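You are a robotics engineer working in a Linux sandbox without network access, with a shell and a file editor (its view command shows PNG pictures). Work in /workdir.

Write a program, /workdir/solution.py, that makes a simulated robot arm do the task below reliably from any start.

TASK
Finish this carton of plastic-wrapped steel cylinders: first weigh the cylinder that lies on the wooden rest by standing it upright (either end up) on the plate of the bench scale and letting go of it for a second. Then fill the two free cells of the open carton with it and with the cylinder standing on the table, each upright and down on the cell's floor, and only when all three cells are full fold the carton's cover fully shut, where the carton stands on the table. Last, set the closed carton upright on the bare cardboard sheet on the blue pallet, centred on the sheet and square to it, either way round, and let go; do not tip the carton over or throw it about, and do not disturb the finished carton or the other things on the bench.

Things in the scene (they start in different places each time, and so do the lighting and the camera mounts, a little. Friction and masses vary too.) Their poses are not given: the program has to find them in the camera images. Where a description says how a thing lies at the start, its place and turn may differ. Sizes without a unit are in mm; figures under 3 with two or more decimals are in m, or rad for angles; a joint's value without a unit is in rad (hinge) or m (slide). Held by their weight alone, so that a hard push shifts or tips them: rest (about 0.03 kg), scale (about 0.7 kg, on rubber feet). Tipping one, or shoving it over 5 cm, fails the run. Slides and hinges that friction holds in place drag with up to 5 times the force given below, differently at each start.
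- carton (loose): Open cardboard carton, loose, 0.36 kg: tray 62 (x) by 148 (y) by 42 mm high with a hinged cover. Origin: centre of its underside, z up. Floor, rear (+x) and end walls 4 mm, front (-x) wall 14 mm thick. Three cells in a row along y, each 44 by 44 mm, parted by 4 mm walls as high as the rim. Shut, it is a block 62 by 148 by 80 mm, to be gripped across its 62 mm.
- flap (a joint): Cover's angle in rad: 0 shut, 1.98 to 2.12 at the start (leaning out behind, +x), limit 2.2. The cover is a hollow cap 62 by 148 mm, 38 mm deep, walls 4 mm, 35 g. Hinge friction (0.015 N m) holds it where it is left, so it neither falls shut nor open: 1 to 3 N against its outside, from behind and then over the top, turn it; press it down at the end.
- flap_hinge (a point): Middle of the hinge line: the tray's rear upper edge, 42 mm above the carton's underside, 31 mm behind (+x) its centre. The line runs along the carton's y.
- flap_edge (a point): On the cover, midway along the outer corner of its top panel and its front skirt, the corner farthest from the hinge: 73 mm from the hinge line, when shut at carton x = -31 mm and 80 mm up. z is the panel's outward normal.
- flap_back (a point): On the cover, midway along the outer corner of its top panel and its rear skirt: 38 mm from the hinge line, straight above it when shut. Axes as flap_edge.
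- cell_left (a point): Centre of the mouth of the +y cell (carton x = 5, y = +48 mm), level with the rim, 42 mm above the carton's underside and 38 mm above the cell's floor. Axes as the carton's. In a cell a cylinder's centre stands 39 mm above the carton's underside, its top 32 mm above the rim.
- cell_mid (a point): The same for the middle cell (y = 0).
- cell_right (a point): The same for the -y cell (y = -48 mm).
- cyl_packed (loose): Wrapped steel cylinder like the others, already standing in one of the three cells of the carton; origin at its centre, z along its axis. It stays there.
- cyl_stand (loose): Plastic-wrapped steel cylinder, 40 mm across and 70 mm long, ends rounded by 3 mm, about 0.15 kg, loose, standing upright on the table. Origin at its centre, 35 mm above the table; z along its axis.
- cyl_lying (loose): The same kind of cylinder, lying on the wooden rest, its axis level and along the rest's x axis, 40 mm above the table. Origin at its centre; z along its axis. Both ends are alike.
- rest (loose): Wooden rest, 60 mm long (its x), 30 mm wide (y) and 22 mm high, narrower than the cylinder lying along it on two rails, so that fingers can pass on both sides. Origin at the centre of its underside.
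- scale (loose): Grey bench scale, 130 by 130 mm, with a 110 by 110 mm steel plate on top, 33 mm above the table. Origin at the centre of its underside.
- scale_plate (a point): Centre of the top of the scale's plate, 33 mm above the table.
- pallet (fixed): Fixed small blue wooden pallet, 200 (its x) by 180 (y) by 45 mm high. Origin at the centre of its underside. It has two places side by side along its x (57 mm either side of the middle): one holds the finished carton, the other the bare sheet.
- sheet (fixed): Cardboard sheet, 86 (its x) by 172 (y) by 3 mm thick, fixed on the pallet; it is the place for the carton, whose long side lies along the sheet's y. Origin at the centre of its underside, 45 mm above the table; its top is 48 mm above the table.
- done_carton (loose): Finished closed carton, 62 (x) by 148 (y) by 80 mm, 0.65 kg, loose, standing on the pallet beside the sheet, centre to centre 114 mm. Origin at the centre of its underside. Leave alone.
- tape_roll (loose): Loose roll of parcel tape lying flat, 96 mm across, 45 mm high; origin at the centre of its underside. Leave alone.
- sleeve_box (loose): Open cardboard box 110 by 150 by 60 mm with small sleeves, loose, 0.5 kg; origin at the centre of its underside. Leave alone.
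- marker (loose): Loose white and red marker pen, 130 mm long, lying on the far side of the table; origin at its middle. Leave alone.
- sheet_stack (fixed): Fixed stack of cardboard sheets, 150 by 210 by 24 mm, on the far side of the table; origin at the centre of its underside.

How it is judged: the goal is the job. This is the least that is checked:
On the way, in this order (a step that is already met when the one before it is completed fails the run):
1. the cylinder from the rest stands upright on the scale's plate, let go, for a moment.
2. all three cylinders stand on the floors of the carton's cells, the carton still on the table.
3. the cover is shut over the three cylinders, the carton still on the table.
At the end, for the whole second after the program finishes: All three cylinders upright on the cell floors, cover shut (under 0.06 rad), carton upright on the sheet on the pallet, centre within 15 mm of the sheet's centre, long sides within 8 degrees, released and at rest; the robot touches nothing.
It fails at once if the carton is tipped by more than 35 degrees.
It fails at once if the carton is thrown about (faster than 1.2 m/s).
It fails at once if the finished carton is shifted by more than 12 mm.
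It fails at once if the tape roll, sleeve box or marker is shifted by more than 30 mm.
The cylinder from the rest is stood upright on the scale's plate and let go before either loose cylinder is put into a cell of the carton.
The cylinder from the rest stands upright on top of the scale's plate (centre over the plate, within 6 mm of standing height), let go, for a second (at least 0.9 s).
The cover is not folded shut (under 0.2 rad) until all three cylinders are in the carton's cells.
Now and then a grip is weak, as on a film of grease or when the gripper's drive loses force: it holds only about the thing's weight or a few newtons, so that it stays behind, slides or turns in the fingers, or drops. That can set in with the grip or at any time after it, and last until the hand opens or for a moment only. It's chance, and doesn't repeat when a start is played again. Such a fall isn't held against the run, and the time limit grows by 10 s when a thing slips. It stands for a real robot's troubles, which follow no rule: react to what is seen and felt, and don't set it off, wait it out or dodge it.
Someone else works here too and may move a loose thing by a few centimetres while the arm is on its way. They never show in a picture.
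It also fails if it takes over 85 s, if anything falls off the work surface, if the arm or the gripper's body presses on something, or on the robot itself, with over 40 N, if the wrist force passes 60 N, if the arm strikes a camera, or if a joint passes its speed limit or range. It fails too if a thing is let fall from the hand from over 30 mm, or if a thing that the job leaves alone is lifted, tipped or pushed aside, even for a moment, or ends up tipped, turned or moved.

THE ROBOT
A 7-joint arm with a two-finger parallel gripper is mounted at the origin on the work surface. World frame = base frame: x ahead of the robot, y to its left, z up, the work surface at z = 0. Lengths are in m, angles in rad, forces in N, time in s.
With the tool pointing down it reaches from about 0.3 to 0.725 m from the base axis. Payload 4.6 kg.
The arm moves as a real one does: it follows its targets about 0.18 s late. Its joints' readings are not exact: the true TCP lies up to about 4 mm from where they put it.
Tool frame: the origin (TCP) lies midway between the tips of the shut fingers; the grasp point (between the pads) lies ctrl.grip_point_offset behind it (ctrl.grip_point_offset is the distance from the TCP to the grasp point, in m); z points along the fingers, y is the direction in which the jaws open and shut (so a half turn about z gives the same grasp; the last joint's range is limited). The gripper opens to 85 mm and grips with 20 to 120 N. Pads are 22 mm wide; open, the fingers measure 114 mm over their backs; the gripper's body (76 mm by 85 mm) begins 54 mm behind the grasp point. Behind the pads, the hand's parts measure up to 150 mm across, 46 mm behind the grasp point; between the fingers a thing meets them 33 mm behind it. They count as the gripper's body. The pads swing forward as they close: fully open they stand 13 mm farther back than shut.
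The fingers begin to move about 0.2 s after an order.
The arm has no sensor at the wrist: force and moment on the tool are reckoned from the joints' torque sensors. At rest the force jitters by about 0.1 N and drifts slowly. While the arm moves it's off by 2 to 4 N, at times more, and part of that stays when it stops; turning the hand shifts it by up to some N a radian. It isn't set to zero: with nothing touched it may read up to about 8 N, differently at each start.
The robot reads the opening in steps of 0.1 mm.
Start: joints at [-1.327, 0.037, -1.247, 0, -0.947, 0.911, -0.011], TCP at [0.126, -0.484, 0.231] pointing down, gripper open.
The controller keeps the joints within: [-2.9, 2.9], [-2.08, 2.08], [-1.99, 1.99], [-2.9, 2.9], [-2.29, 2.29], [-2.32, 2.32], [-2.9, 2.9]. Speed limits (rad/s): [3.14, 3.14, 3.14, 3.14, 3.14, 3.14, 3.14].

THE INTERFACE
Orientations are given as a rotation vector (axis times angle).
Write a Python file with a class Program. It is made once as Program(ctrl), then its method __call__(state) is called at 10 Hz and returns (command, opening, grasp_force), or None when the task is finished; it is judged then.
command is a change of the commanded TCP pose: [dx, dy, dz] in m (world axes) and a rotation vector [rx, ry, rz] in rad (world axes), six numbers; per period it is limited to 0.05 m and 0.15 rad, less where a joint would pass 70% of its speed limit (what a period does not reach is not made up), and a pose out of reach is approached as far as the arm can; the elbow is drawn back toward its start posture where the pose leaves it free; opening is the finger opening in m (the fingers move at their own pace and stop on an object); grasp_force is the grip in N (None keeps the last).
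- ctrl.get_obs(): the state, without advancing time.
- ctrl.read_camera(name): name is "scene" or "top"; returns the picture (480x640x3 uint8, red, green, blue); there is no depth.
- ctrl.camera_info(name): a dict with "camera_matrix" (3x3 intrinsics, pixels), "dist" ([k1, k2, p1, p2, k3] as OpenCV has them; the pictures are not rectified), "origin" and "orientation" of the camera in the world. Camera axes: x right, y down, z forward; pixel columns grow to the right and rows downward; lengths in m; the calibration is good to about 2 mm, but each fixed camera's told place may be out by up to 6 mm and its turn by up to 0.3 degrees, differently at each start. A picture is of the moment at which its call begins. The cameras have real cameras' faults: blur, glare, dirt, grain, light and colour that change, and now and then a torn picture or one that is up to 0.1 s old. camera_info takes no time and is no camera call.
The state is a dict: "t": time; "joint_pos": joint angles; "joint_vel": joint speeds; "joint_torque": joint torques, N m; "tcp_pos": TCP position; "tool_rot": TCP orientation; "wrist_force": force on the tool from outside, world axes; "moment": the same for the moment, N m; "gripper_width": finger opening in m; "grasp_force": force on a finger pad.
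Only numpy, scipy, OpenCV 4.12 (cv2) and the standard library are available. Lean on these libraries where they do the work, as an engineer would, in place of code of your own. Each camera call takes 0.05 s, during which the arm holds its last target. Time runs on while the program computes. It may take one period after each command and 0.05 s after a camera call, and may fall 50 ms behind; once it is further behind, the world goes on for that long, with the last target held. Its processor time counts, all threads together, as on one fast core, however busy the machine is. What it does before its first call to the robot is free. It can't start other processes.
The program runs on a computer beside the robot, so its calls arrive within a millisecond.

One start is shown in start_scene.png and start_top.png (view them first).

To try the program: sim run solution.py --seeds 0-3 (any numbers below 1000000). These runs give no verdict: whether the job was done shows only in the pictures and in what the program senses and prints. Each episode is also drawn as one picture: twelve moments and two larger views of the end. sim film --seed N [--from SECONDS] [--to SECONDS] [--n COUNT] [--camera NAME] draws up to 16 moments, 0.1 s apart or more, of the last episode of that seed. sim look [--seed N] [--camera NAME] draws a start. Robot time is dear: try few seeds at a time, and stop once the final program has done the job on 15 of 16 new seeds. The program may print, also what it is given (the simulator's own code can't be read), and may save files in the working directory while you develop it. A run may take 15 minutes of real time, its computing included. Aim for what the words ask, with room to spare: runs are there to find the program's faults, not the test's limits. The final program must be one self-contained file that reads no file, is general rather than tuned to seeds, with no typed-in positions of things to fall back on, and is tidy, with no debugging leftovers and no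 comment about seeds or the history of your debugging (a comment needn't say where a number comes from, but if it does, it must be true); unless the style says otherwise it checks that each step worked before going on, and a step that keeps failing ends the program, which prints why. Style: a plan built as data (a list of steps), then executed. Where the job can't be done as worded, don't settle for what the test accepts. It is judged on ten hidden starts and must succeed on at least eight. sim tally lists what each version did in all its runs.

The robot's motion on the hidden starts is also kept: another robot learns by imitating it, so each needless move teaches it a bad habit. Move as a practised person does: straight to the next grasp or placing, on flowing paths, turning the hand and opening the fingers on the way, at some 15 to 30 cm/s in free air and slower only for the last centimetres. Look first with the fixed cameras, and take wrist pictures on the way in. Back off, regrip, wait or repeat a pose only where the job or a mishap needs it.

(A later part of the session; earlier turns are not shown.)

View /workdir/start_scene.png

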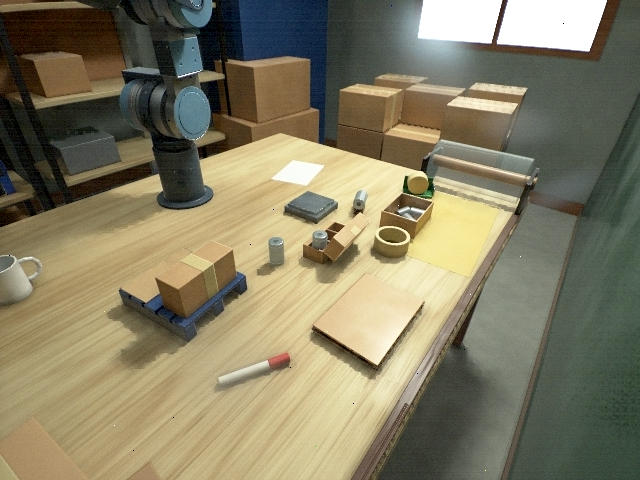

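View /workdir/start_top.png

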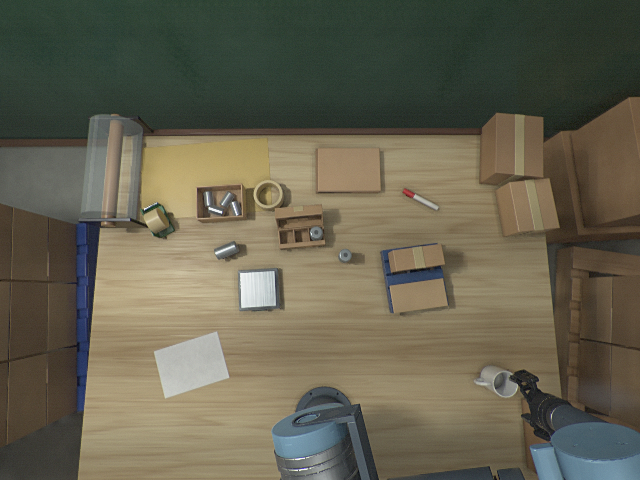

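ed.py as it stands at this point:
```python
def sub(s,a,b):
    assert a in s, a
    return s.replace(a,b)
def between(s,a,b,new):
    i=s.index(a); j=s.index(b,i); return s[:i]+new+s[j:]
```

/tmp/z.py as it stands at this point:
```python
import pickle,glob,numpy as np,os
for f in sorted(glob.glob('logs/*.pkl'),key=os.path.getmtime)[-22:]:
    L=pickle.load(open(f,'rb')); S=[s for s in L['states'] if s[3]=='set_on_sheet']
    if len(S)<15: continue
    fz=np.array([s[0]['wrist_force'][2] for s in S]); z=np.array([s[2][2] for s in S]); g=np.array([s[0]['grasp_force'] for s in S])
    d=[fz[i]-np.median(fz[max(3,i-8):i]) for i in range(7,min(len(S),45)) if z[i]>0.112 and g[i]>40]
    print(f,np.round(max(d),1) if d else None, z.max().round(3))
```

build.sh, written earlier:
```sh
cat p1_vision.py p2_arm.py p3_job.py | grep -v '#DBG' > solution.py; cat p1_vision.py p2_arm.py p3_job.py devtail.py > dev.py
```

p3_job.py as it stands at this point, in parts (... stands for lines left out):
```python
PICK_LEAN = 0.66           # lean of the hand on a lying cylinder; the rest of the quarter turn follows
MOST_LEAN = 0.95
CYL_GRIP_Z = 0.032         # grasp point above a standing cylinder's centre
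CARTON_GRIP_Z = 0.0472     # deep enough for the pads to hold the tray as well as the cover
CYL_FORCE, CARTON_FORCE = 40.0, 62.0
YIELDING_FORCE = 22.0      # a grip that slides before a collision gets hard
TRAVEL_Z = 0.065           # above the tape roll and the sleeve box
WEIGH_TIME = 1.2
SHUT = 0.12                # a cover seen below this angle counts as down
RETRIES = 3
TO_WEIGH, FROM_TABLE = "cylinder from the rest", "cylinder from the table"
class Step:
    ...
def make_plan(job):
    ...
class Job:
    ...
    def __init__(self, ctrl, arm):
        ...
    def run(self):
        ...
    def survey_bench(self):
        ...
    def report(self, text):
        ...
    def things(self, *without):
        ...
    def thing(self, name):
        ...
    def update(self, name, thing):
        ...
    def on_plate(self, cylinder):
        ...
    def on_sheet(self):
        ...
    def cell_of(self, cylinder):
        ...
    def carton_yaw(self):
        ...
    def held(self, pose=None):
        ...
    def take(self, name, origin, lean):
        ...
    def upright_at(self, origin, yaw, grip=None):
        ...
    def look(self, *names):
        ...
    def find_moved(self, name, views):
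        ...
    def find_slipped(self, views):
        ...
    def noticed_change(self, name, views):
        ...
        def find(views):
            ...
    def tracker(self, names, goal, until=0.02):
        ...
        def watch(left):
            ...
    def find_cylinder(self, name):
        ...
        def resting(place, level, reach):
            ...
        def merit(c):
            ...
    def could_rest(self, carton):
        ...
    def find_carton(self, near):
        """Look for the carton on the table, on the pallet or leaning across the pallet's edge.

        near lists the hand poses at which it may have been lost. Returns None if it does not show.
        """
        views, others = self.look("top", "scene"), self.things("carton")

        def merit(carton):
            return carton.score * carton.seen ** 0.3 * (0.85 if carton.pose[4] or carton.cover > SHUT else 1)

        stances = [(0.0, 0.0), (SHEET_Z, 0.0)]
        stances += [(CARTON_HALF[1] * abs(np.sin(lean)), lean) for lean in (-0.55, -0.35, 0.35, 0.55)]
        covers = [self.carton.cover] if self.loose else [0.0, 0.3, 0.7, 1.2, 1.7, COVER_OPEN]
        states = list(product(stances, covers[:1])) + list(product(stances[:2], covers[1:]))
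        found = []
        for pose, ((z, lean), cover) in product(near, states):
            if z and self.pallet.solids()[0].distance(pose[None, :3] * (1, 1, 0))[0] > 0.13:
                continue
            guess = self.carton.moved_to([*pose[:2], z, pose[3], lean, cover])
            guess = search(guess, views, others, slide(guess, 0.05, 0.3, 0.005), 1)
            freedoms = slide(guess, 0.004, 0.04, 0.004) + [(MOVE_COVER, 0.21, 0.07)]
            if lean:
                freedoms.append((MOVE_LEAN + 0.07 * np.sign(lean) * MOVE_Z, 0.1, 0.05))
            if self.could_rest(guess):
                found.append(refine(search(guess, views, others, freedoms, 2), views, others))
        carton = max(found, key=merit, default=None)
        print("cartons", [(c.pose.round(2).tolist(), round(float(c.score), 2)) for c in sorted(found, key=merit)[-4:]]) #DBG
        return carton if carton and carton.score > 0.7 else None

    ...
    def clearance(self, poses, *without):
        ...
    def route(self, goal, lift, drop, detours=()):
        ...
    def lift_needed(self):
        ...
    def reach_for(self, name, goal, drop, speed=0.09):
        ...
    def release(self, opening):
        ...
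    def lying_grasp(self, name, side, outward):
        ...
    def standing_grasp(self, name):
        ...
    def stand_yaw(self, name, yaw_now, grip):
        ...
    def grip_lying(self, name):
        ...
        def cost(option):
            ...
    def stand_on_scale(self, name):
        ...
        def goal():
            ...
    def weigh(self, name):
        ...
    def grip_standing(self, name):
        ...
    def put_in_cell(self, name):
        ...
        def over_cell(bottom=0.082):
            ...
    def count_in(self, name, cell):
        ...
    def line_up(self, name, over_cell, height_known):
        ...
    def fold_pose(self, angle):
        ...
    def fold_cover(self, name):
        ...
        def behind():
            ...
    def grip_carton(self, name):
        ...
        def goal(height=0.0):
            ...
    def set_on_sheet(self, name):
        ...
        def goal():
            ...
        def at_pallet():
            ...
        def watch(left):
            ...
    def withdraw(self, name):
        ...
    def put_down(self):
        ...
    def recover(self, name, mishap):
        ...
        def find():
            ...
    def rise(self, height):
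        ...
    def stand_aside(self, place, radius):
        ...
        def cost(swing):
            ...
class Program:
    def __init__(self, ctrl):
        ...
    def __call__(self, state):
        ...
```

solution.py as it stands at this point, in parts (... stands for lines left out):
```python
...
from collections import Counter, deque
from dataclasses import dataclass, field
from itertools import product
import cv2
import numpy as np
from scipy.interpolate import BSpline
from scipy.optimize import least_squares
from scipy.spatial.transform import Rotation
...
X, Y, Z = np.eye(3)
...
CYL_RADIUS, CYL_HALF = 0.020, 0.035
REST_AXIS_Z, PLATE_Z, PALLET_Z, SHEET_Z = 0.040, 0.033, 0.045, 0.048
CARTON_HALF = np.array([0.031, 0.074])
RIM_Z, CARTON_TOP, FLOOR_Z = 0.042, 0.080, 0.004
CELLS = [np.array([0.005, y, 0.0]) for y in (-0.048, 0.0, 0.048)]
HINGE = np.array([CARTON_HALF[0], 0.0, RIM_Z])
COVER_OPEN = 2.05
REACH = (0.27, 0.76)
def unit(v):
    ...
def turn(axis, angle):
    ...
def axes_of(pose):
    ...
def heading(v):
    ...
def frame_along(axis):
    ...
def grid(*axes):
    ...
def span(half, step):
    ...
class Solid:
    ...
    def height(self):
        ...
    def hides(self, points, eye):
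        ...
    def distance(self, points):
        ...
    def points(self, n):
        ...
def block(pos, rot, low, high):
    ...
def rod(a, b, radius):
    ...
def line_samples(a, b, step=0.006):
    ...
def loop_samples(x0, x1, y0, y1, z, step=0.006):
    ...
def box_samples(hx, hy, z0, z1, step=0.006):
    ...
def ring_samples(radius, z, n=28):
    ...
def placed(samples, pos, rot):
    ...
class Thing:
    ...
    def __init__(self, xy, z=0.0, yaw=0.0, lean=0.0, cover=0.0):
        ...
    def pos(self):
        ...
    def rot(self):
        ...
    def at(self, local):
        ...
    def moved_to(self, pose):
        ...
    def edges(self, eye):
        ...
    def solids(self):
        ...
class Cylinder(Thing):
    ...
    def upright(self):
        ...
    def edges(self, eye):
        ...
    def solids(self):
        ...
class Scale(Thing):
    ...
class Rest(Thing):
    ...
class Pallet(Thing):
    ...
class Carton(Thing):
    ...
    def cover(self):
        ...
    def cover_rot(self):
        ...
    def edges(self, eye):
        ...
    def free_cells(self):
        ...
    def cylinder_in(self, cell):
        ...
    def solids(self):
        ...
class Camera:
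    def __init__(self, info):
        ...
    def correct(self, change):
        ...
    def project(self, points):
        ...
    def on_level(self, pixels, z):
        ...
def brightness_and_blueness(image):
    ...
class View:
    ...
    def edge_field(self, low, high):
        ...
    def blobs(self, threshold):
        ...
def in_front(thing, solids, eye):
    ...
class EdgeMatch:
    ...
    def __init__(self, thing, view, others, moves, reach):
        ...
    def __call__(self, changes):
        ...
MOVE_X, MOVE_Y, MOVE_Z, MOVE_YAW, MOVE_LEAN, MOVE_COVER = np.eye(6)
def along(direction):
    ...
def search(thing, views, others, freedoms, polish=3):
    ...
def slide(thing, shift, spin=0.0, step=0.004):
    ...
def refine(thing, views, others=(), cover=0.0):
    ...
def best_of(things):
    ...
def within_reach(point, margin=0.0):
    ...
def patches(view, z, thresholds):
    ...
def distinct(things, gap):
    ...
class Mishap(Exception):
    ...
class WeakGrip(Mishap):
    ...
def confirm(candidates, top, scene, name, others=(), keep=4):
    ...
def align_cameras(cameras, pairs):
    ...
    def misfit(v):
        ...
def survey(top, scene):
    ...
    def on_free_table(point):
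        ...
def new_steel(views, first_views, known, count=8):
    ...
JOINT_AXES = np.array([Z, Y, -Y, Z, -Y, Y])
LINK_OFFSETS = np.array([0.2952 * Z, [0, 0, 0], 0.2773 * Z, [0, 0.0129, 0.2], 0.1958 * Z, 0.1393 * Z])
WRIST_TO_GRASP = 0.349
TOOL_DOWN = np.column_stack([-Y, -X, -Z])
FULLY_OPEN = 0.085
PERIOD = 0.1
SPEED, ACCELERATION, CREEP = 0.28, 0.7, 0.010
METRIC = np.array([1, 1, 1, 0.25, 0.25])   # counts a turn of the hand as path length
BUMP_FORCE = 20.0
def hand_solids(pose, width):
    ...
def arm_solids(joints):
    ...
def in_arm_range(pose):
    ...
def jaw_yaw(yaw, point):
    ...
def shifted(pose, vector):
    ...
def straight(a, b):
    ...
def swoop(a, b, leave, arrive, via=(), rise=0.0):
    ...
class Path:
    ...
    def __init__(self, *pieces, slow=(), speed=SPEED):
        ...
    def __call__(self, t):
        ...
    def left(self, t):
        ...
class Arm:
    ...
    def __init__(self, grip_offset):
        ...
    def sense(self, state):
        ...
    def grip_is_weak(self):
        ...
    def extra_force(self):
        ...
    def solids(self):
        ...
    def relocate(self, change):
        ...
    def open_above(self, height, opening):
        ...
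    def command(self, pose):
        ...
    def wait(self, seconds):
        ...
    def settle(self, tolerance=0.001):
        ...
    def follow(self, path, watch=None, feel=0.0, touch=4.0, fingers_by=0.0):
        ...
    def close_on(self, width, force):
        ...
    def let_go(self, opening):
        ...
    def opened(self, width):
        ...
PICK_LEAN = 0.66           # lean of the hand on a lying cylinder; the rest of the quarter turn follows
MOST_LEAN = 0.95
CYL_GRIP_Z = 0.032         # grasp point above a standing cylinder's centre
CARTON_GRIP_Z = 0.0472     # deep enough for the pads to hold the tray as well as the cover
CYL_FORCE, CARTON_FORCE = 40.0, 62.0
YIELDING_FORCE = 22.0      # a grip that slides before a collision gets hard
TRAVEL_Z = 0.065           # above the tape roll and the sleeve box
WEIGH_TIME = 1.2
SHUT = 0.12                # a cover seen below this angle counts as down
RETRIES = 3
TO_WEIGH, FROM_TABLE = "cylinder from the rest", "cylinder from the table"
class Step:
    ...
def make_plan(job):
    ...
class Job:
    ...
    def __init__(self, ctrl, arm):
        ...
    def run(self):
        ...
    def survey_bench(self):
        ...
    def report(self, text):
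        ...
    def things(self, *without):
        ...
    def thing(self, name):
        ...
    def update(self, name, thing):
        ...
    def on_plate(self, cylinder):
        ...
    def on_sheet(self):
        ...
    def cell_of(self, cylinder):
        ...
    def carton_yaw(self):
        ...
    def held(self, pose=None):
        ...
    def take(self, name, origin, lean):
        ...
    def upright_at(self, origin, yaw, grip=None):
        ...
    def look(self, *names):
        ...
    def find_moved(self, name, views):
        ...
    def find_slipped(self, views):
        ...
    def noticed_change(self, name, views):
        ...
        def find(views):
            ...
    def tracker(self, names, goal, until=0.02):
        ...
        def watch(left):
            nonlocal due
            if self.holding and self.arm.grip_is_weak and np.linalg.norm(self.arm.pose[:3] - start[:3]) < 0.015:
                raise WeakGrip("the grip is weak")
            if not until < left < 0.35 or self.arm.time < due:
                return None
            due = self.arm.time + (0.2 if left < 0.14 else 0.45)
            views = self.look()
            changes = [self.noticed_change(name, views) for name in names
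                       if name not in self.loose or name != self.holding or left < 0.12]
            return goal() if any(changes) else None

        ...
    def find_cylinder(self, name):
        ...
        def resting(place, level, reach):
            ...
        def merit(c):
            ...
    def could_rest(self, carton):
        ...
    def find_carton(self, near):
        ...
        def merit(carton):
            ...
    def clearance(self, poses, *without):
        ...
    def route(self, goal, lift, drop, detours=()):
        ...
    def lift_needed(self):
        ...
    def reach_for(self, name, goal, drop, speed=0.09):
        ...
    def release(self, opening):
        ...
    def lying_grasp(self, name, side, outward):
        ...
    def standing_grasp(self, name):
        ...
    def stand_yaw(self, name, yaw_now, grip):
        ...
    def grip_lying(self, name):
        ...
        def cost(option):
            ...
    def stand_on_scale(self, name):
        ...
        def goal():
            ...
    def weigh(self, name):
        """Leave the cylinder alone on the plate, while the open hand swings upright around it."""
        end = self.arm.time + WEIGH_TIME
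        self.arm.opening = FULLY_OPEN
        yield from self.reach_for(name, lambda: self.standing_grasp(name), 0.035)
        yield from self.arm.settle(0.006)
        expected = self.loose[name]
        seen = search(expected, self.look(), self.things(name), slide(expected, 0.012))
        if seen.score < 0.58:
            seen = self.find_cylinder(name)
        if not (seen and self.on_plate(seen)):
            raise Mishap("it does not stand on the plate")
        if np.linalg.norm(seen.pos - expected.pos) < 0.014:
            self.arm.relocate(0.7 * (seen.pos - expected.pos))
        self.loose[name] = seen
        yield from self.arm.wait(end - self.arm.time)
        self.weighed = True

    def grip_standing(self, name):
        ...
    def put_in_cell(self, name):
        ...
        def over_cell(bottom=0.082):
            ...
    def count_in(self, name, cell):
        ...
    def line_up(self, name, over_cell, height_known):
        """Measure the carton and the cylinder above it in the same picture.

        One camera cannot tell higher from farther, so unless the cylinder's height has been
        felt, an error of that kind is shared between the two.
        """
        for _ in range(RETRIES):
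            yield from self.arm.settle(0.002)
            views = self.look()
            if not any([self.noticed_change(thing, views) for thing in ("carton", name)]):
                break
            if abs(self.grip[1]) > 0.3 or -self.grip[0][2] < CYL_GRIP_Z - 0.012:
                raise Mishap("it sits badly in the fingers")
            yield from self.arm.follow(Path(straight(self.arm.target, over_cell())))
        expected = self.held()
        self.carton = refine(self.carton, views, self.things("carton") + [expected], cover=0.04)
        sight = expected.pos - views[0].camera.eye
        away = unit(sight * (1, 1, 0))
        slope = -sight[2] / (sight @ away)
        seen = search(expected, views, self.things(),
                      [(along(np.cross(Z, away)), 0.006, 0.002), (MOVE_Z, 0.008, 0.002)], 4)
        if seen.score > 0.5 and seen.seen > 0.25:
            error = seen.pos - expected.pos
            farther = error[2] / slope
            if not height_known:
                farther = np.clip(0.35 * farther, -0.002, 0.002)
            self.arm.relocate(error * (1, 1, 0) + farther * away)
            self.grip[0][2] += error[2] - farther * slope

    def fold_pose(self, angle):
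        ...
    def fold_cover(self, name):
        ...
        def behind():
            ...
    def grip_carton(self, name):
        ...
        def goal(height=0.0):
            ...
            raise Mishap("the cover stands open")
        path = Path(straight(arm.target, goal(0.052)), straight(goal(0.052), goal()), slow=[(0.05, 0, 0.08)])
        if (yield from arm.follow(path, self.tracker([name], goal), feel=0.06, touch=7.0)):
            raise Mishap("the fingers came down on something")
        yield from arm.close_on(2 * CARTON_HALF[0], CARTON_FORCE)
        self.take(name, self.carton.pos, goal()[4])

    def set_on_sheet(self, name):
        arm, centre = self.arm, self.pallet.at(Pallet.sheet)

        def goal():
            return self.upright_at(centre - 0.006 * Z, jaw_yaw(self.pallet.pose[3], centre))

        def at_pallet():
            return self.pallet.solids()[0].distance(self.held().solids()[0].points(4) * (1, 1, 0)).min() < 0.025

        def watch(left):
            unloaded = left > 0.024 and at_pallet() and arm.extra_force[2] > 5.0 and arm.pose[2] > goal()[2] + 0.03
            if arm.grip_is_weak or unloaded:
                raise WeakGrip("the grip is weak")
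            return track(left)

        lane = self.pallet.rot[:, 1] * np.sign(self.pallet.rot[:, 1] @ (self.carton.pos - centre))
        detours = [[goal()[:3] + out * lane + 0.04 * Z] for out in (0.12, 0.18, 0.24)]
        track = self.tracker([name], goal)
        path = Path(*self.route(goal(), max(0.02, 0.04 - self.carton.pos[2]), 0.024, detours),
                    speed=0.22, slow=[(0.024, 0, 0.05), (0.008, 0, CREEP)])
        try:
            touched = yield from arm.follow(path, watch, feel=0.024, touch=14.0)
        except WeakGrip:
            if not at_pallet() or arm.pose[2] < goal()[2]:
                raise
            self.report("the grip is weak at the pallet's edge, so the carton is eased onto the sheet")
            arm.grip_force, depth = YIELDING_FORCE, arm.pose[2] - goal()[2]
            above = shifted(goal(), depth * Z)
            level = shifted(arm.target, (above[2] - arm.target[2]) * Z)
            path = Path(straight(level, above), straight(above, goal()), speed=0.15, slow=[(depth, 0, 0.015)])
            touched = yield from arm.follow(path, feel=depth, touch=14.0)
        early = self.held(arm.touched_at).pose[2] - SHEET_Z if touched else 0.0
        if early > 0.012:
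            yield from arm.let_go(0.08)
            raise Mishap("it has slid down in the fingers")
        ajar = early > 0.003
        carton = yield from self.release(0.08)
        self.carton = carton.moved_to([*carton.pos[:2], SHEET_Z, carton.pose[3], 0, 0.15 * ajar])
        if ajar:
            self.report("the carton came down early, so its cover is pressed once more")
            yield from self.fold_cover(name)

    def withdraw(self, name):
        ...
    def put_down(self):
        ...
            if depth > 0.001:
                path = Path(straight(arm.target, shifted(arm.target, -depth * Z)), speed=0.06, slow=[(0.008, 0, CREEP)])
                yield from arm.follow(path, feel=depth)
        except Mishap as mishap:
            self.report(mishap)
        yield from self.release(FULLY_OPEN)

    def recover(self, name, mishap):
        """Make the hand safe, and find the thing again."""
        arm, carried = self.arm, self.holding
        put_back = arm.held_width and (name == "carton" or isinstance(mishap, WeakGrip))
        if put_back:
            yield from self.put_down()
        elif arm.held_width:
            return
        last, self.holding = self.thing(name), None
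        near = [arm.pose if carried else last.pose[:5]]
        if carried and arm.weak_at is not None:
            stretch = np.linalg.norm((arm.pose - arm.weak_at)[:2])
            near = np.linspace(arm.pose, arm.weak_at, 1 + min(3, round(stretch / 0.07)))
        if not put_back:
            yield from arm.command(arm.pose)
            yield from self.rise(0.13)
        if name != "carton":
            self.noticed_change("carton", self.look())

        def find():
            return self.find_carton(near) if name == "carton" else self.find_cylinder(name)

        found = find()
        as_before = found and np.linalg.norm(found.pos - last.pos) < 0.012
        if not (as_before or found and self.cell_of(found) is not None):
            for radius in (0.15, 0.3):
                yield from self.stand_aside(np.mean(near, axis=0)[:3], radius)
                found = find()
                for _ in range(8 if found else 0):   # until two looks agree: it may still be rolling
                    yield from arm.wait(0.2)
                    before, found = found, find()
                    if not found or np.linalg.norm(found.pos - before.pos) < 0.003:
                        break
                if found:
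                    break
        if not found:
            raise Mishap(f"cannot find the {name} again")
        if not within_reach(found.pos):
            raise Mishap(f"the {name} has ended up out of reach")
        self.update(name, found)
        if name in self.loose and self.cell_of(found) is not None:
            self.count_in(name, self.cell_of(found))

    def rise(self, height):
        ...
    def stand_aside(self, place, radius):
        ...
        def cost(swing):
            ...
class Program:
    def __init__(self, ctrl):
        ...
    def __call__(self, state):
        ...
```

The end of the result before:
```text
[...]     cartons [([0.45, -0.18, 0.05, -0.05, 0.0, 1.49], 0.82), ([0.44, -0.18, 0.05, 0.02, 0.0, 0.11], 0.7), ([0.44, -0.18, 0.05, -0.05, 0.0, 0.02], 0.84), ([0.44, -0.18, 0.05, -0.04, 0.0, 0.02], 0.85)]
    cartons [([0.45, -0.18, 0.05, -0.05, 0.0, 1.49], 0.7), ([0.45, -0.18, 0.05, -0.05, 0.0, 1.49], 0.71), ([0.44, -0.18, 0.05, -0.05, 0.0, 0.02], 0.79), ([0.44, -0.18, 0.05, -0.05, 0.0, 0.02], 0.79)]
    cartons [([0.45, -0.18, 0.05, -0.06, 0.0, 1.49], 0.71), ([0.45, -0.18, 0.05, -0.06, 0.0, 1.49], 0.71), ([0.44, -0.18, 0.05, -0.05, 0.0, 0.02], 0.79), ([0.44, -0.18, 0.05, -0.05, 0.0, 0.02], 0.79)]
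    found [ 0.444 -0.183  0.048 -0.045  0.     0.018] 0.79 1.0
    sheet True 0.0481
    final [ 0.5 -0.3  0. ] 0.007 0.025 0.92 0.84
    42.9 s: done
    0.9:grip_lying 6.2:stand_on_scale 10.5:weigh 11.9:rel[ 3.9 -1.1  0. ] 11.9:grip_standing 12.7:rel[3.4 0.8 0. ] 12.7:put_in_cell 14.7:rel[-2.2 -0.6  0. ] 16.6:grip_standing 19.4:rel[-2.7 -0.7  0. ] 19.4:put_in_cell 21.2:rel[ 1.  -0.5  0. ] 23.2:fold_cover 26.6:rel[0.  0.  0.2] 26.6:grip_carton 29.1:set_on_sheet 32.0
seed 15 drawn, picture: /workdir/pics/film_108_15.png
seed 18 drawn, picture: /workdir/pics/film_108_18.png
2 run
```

```bash
cd /workdir && python - <<'E'
from ed import *
s=open('p3_job.py').read()
s=sub(s,"        return carton if carton and carton.score > 0.7 else None","        return carton if carton and carton.score > (0.72 if carton.pose[2] else 0.45) else None")
open('p3_job.py','w').write(s)
E
sh build.sh; python show.py 380726 v 12 17.5
```

View /workdir/pics/t.png

```text
12.63 scene Cylinder 2 [544.  237.3  68.    0.    0.    0. ] [-3.   5.5  0.   0.   0.   0. ] 0.65 seen 1.00
13.38 scene Cylinder 1 [547.2 236.1  68.  -19.6   0.    0. ] [ 1.6 -0.6  0.   0.   0.   0. ] 0.86 seen 0.72
13.73 scene Carton 3 [487.1 -16.6   0.  -19.6   0.  117.3] [ 0.2 -0.5  0.   0.   0.   0. ] 0.96 seen 1.00
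14.18 scene Carton 3 [487.2 -16.8   0.  -19.4   0.  117.3] [ 0.4 -0.8  0.   0.1  0.   0. ] 0.94 seen 1.00
14.43 scene Carton 3 [486.9 -17.    0.  -19.3   0.  117.3] [ 0.1 -0.9  0.   0.2  0.   0. ] 0.95 seen 1.00
15.18 scene Carton 3 [487.1 -16.5   0.  -19.6   0.  117.3] [ 0.2 -0.4  0.   0.   0.   0. ] 1.05 seen 1.00
15.18 scene Cylinder 2 [506.1  25.2 118.4 -19.5   0.1   0. ] [-1.2 -2.7  0.   0.   0.   0. ] 1.19 seen 0.68
15.18 scene Cylinder 3 [513.4  44.9  88.4 -19.5 -80.5   0. ] [  6.   17.  -20.    0.   -3.2   0. ] 0.41 seen 0.88
15.18 scene Cylinder 3 [502.2  13.3 104.4 -19.5 -54.7   0. ] [ -5.2 -14.6  -4.    0.   -3.2   0. ] 0.34 seen 0.89
15.18 scene Cylinder 3 [505.7  23.2 114.9 -19.5  -9.6   0. ] [-1.7 -4.7  6.5  0.  16.1  0. ] 0.74 seen 0.82
15.18 scene Cylinder 3 [506.4  25.1 118.9 -19.5   1.2   0. ] [-1.  -2.8 10.5  0.   1.1  0. ] 1.09 seen 0.75
15.18 scene Cylinder 3 [507.5  28.4 114.4 -19.5  11.9   0. ] [  0.2   0.5   6.    0.  -14.    0. ] 0.59 seen 0.80
15.18 scene Cylinder 3 [508.   29.8 107.4 -19.5  47.3   0. ] [ 0.7  1.9 -1.   0.  -4.3  0. ] 0.37 seen 0.86
15.18 scene Cylinder 3 [513.2  44.4  95.9 -19.5  80.7   0. ] [  5.9  16.5 -12.5   0.    3.2   0. ] 0.40 seen 0.88
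15.18 scene Cylinder 2 [506.6  25.1 118.9 -19.5   1.2   0. ] [0.2 0.  0.  0.  0.  0. ] 1.15 seen 0.71
15.18 scene Carton 4 [486.9 -16.5   0.  -19.6   0.  117.5] [ 0.1 -0.4  0.   0.   0.   0.1] 1.06 seen 1.00
15.18 scene Cylinder 2 [505.3  26.2 117.5 -19.5   0.1   0. ] [-2.1 -1.7 -0.9  0.   0.   0. ] 1.19 seen 0.68
16.93 scene Carton 3 [488.9 -17.    0.  -20.2   0.  117.5] [ 2.  -0.5  0.  -0.6  0.   0. ] 1.08 seen 1.00
16.93 scene Cylinder 2 [511.4  23.7 115.6 -19.6   0.    0. ] [ 3.5 -3.2  0.   0.   0.   0. ] 1.11 seen 0.68
16.93 scene Cylinder 3 [509.4  31.2  90.6 -19.6 -89.1   0. ] [  1.5   4.2 -15.    0.  -11.8   0. ] 0.27 seen 0.88
16.93 scene Cylinder 3 [503.6  14.7 106.1 -19.6 -50.5   0. ] [ -4.4 -12.2   0.5   0.    1.1   0. ] 0.32 seen 0.88
16.93 scene Cylinder 3 [508.1  27.4 113.1 -19.6 -10.7   0. ] [ 0.2  0.5  7.5  0.  15.   0. ] 0.65 seen 0.80
16.93 scene Cylinder 3 [508.1  27.4 112.6 -19.6   1.1   0. ] [0.2 0.5 7.  0.  1.1 0. ] 1.06 seen 0.74
16.93 scene Cylinder 3 [507.6  26.  116.6 -19.6   9.7   0. ] [ -0.3  -0.9  11.    0.  -16.1   0. ] 0.69 seen 0.80
16.93 scene Cylinder 3 [509.4  31.2 101.1 -19.6  44.1   0. ] [ 1.5  4.2 -4.5  0.  -7.5  0. ] 0.39 seen 0.86
16.93 scene Cylinder 3 [513.6  43.   95.6 -19.6  77.4   0. ] [  5.7  16.  -10.    0.    0.    0. ] 0.38 seen 0.88
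16.93 scene Cylinder 2 [508.1  27.4 112.6 -19.6   1.1   0. ] [0. 0. 0. 0. 0. 0.] 1.12 seen 0.70
16.93 scene Carton 4 [489.1 -17.    0.  -20.3   0.  117.3] [ 2.1 -0.5  0.  -0.8  0.  -0.1] 1.08 seen 1.00
16.93 scene Cylinder 2 [508.   27.  111.9 -19.6   0.    0. ] [ 0.1  0.1 -3.6  0.   0.   0. ] 1.11 seen 0.68
```

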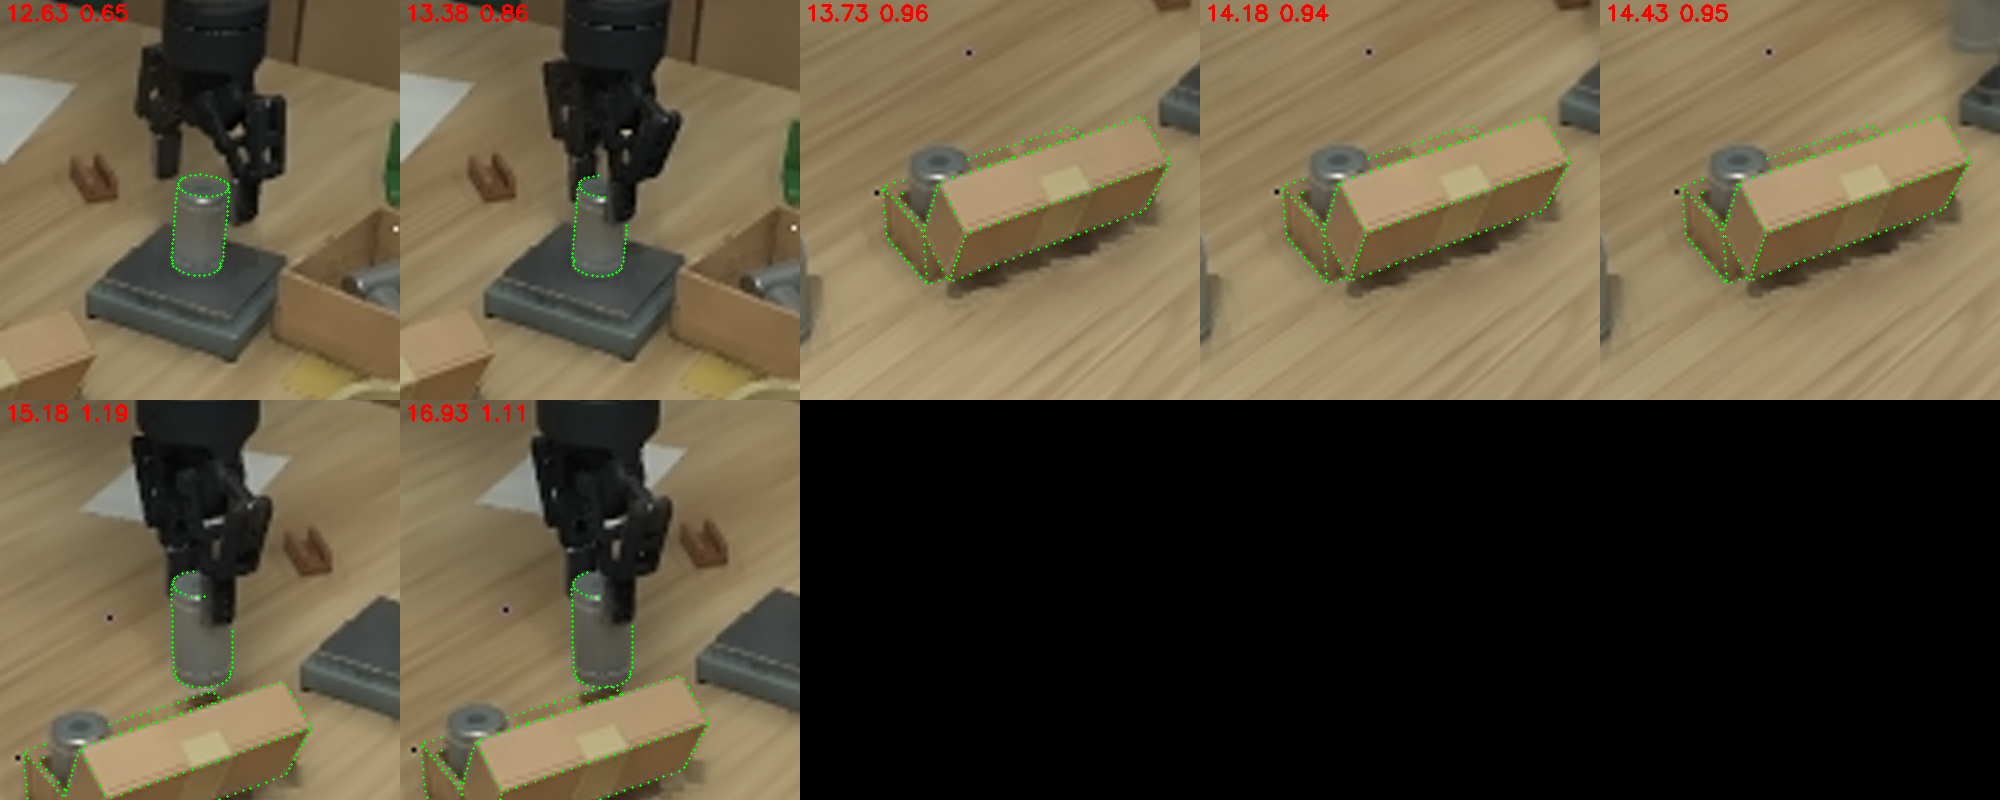

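```bash
cd /workdir && cat > /tmp/z.py <<'E'
import pickle,glob,numpy as np,os,re
np.set_printoptions(precision=1,suppress=True,linewidth=200)
for f in sorted(glob.glob('logs/*.pkl'),key=os.path.getmtime):
    L=pickle.load(open(f,'rb'))
    if 'cams' not in L: continue
    eye=L['cams']['scene'][0]; out=[]; last=''
    for t,n in L['steps']:
        if n.startswith('rel'):
            v=np.array(n[4:-1].split(),float); p=[s for s in L['states'] if s[0]['t']>=t-.06][0][1][:3]
            a=(p-eye)[:2]; a/=np.linalg.norm(a); out.append('%s(%.1f,%.1f)'%(last[:3],v[:2]@a,a[0]*v[1]-a[1]*v[0]))
        else: last=n
    hz=[round((s[3][2]-s[2][2])*1e3,1) for s in L['searches'] if s[1]=='Cylinder' and s[6]==2 and abs(s[3][2]-s[2][2])>1e-6]
    print(f[5:11],' '.join(out[:7]),[float(h) for h in hz[:4]])
E
python /tmp/z.py
```

```text
382803 wei(-1.2,1.5) gri(-2.1,-2.5) put(2.0,0.4) gri(0.9,0.4) put(1.2,0.3) fol(0.0,-0.0) [3.9, 2.0]
391787 wei(0.6,-3.3) gri(-0.8,-1.3) put(2.0,-0.6) gri(5.0,2.9) put(-0.3,-1.6) fol(0.0,-0.0) fol(0.0,0.0) [4.9, -0.6]
411320 wei(2.0,1.3) gri(-0.8,-1.5) wei(1.4,1.1) gri(-0.5,-0.9) gri(0.0,-0.0) put(0.4,1.2) gri(0.5,0.5) [0.6, -0.3]
406320 wei(-3.4,0.6) put(2.0,-1.6) gri(3.2,0.6) put(0.6,-0.7) fol(0.0,-0.0) [4.3, 1.1]
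393793 wei(-2.9,-2.9) gri(-0.9,-3.4) put(0.8,2.1) gri(1.4,2.4) put(-1.0,-0.5) fol(0.0,-0.0) [1.1, -1.5]
380726 wei(4.4,-0.1) gri(-1.3,-1.1) put(-0.5,2.8) put(-6.6,-0.1) gri(4.3,1.1) put(-1.8,-1.4) fol(0.0,-0.0) [-0.9, -3.6, -3.0]
```

```bash
cd /workdir && python - <<'E'
from ed import *
s=open('p3_job.py').read()
s=sub(s,"""        if np.linalg.norm(seen.pos - expected.pos) < 0.014:
            self.arm.relocate(0.7 * (seen.pos - expected.pos))
""","""        error = seen.pos - expected.pos
        if np.linalg.norm(error) < 0.014:
            away = unit((expected.pos - self.cameras["scene"].eye) * (1, 1, 0))
            error -= 0.7 * (error @ away) * away   # distance from the camera is seen poorly
            seen = seen.moved_to(expected.pose + along(error))
            self.arm.relocate(0.8 * error)
""")
s=sub(s,"""            unloaded = left > 0.024 and at_pallet() and arm.extra_force[2] > 5.0 and arm.pose[2] > goal()[2] + 0.03
            if arm.grip_is_weak or unloaded:
""","""            weight_gone = arm.extra_force[2] > 5.0 and arm.pose[2] > goal()[2] + 0.03
            if arm.grip_is_weak or weight_gone and at_pallet():
""")
s=sub(s,"""        changes = [self.noticed""","""        changes = [self.noticed""") 
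open('p3_job.py','w').write(s)
E
sh build.sh; python -m pyflakes solution.py 2>&1 | head; awk 'length>120{print FILENAME": "FNR": "length}' solution.py; grep -n "seed\|DBG\|debug" solution.py; wc -l solution.py; for n in $(grep -oP '^\s*def \K\w+|^[A-Z_]+(?= =)' solution.py | sort -u); do c=$(grep -cw $n solution.py); [ $c -lt 2 ] && echo unused $n; done; grep -n "def set_on_sheet" -A48 solution.py; grep -n "def recover" -A45 solution.py
```

```text
1523 solution.py
1376:    def set_on_sheet(self, name):
1377-        arm, centre = self.arm, self.pallet.at(Pallet.sheet)
1378-
1379-        def goal():
1380-            return self.upright_at(centre - 0.006 * Z, jaw_yaw(self.pallet.pose[3], centre))
1381-
1382-        def at_pallet():
1383-            return self.pallet.solids()[0].distance(self.held().solids()[0].points(4) * (1, 1, 0)).min() < 0.025
1384-
1385-        def watch(left):
1386-            weight_gone = arm.extra_force[2] > 5.0 and arm.pose[2] > goal()[2] + 0.03
1387-            if arm.grip_is_weak or weight_gone and at_pallet():
1388-                raise WeakGrip("the grip is weak")
1389-            return track(left)
1390-
1391-        lane = self.pallet.rot[:, 1] * np.sign(self.pallet.rot[:, 1] @ (self.carton.pos - centre))
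1392-        detours = [[goal()[:3] + out * lane + 0.04 * Z] for out in (0.12, 0.18, 0.24)]
1393-        track = self.tracker([name], goal)
1394-        path = Path(*self.route(goal(), max(0.02, 0.04 - self.carton.pos[2]), 0.024, detours),
1395-                    speed=0.22, slow=[(0.024, 0, 0.05), (0.008, 0, CREEP)])
1396-        try:
1397-            touched = yield from arm.follow(path, watch, feel=0.024, touch=14.0)
1398-        except WeakGrip:
1399-            if not at_pallet() or arm.pose[2] < goal()[2]:
1400-                raise
1401-            self.report("the grip is weak at the pallet's edge, so the carton is eased onto the sheet")
1402-            arm.grip_force, depth = YIELDING_FORCE, arm.pose[2] - goal()[2]
1403-            above = shifted(goal(), depth * Z)
1404-            level = shifted(arm.target, (above[2] - arm.target[2]) * Z)
1405-            path = Path(straight(level, above), straight(above, goal()), speed=0.15, slow=[(depth, 0, 0.015)])
1406-            touched = yield from arm.follow(path, feel=depth, touch=14.0)
1407-        early = self.held(arm.touched_at).pose[2] - SHEET_Z if touched else 0.0
1408-        if early > 0.012:
1409-            yield from arm.let_go(0.08)
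1410-            raise Mishap("it has slid down in the fingers")
1411-        ajar = early > 0.003
1412-        carton = yield from self.release(0.08)
1413-        self.carton = carton.moved_to([*carton.pos[:2], SHEET_Z, carton.pose[3], 0, 0.15 * ajar])
1414-        if ajar:
1415-            self.report("the carton came down early, so its cover is pressed once more")
1416-            yield from self.fold_cover(name)
1417-
1418-    def withdraw(self, name):
1419-        arm = self.arm
1420-        rise = max(0.005, SHEET_Z + CARTON_TOP + 0.038 - arm.target[2])
1421-        yield from arm.follow(Path(straight(arm.target, shifted(arm.target, rise * Z))))
1422-        yield from arm.settle(0.01)
1423-        views = self.look("top", "scene")
1424-        self.noticed_change(name, views)
1445:    def recover(self, name, mishap):
1446-        """Make the hand safe, and find the thing again."""
1447-        arm, carried = self.arm, self.holding
1448-        put_back = arm.held_width and (name == "carton" or isinstance(mishap, WeakGrip))
1449-        if put_back:
1450-            yield from self.put_down()
1451-        elif arm.held_width:
1452-            return
1453-        last, self.holding = self.thing(name), None
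1454-        near = [arm.pose if carried else last.pose[:5]]
1455-        if carried and arm.weak_at is not None:
1456-            stretch = np.linalg.norm((arm.pose - arm.weak_at)[:2])
1457-            near = np.linspace(arm.pose, arm.weak_at, 1 + min(3, round(stretch / 0.07)))
1458-        if not put_back:
1459-            yield from arm.command(arm.pose)
1460-            yield from self.rise(0.13)
1461-        if name != "carton":
1462-            self.noticed_change("carton", self.look())
1463-
1464-        def find():
1465-            return self.find_carton(near) if name == "carton" else self.find_cylinder(name)
1466-
1467-        found = find()
1468-        as_before = found and np.linalg.norm(found.pos - last.pos) < 0.012
1469-        if not (as_before or found and self.cell_of(found) is not None):
1470-            for radius in (0.15, 0.3):
1471-                yield from self.stand_aside(np.mean(near, axis=0)[:3], radius)
1472-                found = find()
1473-                for _ in range(8 if found else 0):   # until two looks agree: it may still be rolling
1474-                    yield from arm.wait(0.2)
1475-                    before, found = found, find()
1476-                    if not found or np.linalg.norm(found.pos - before.pos) < 0.003:
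1477-                        break
1478-                if found:
1479-                    break
1480-        if not found:
1481-            raise Mishap(f"cannot find the {name} again")
1482-        if not within_reach(found.pos):
1483-            raise Mishap(f"the {name} has ended up out of reach")
1484-        self.update(name, found)
1485-        if name in self.loose and self.cell_of(found) is not None:
1486-            self.count_in(name, self.cell_of(found))
1487-
1488-    def rise(self, height):
1489-        """Lift the empty hand clear of everything, open it and turn it upright."""
1490-        start = self.arm.target
```

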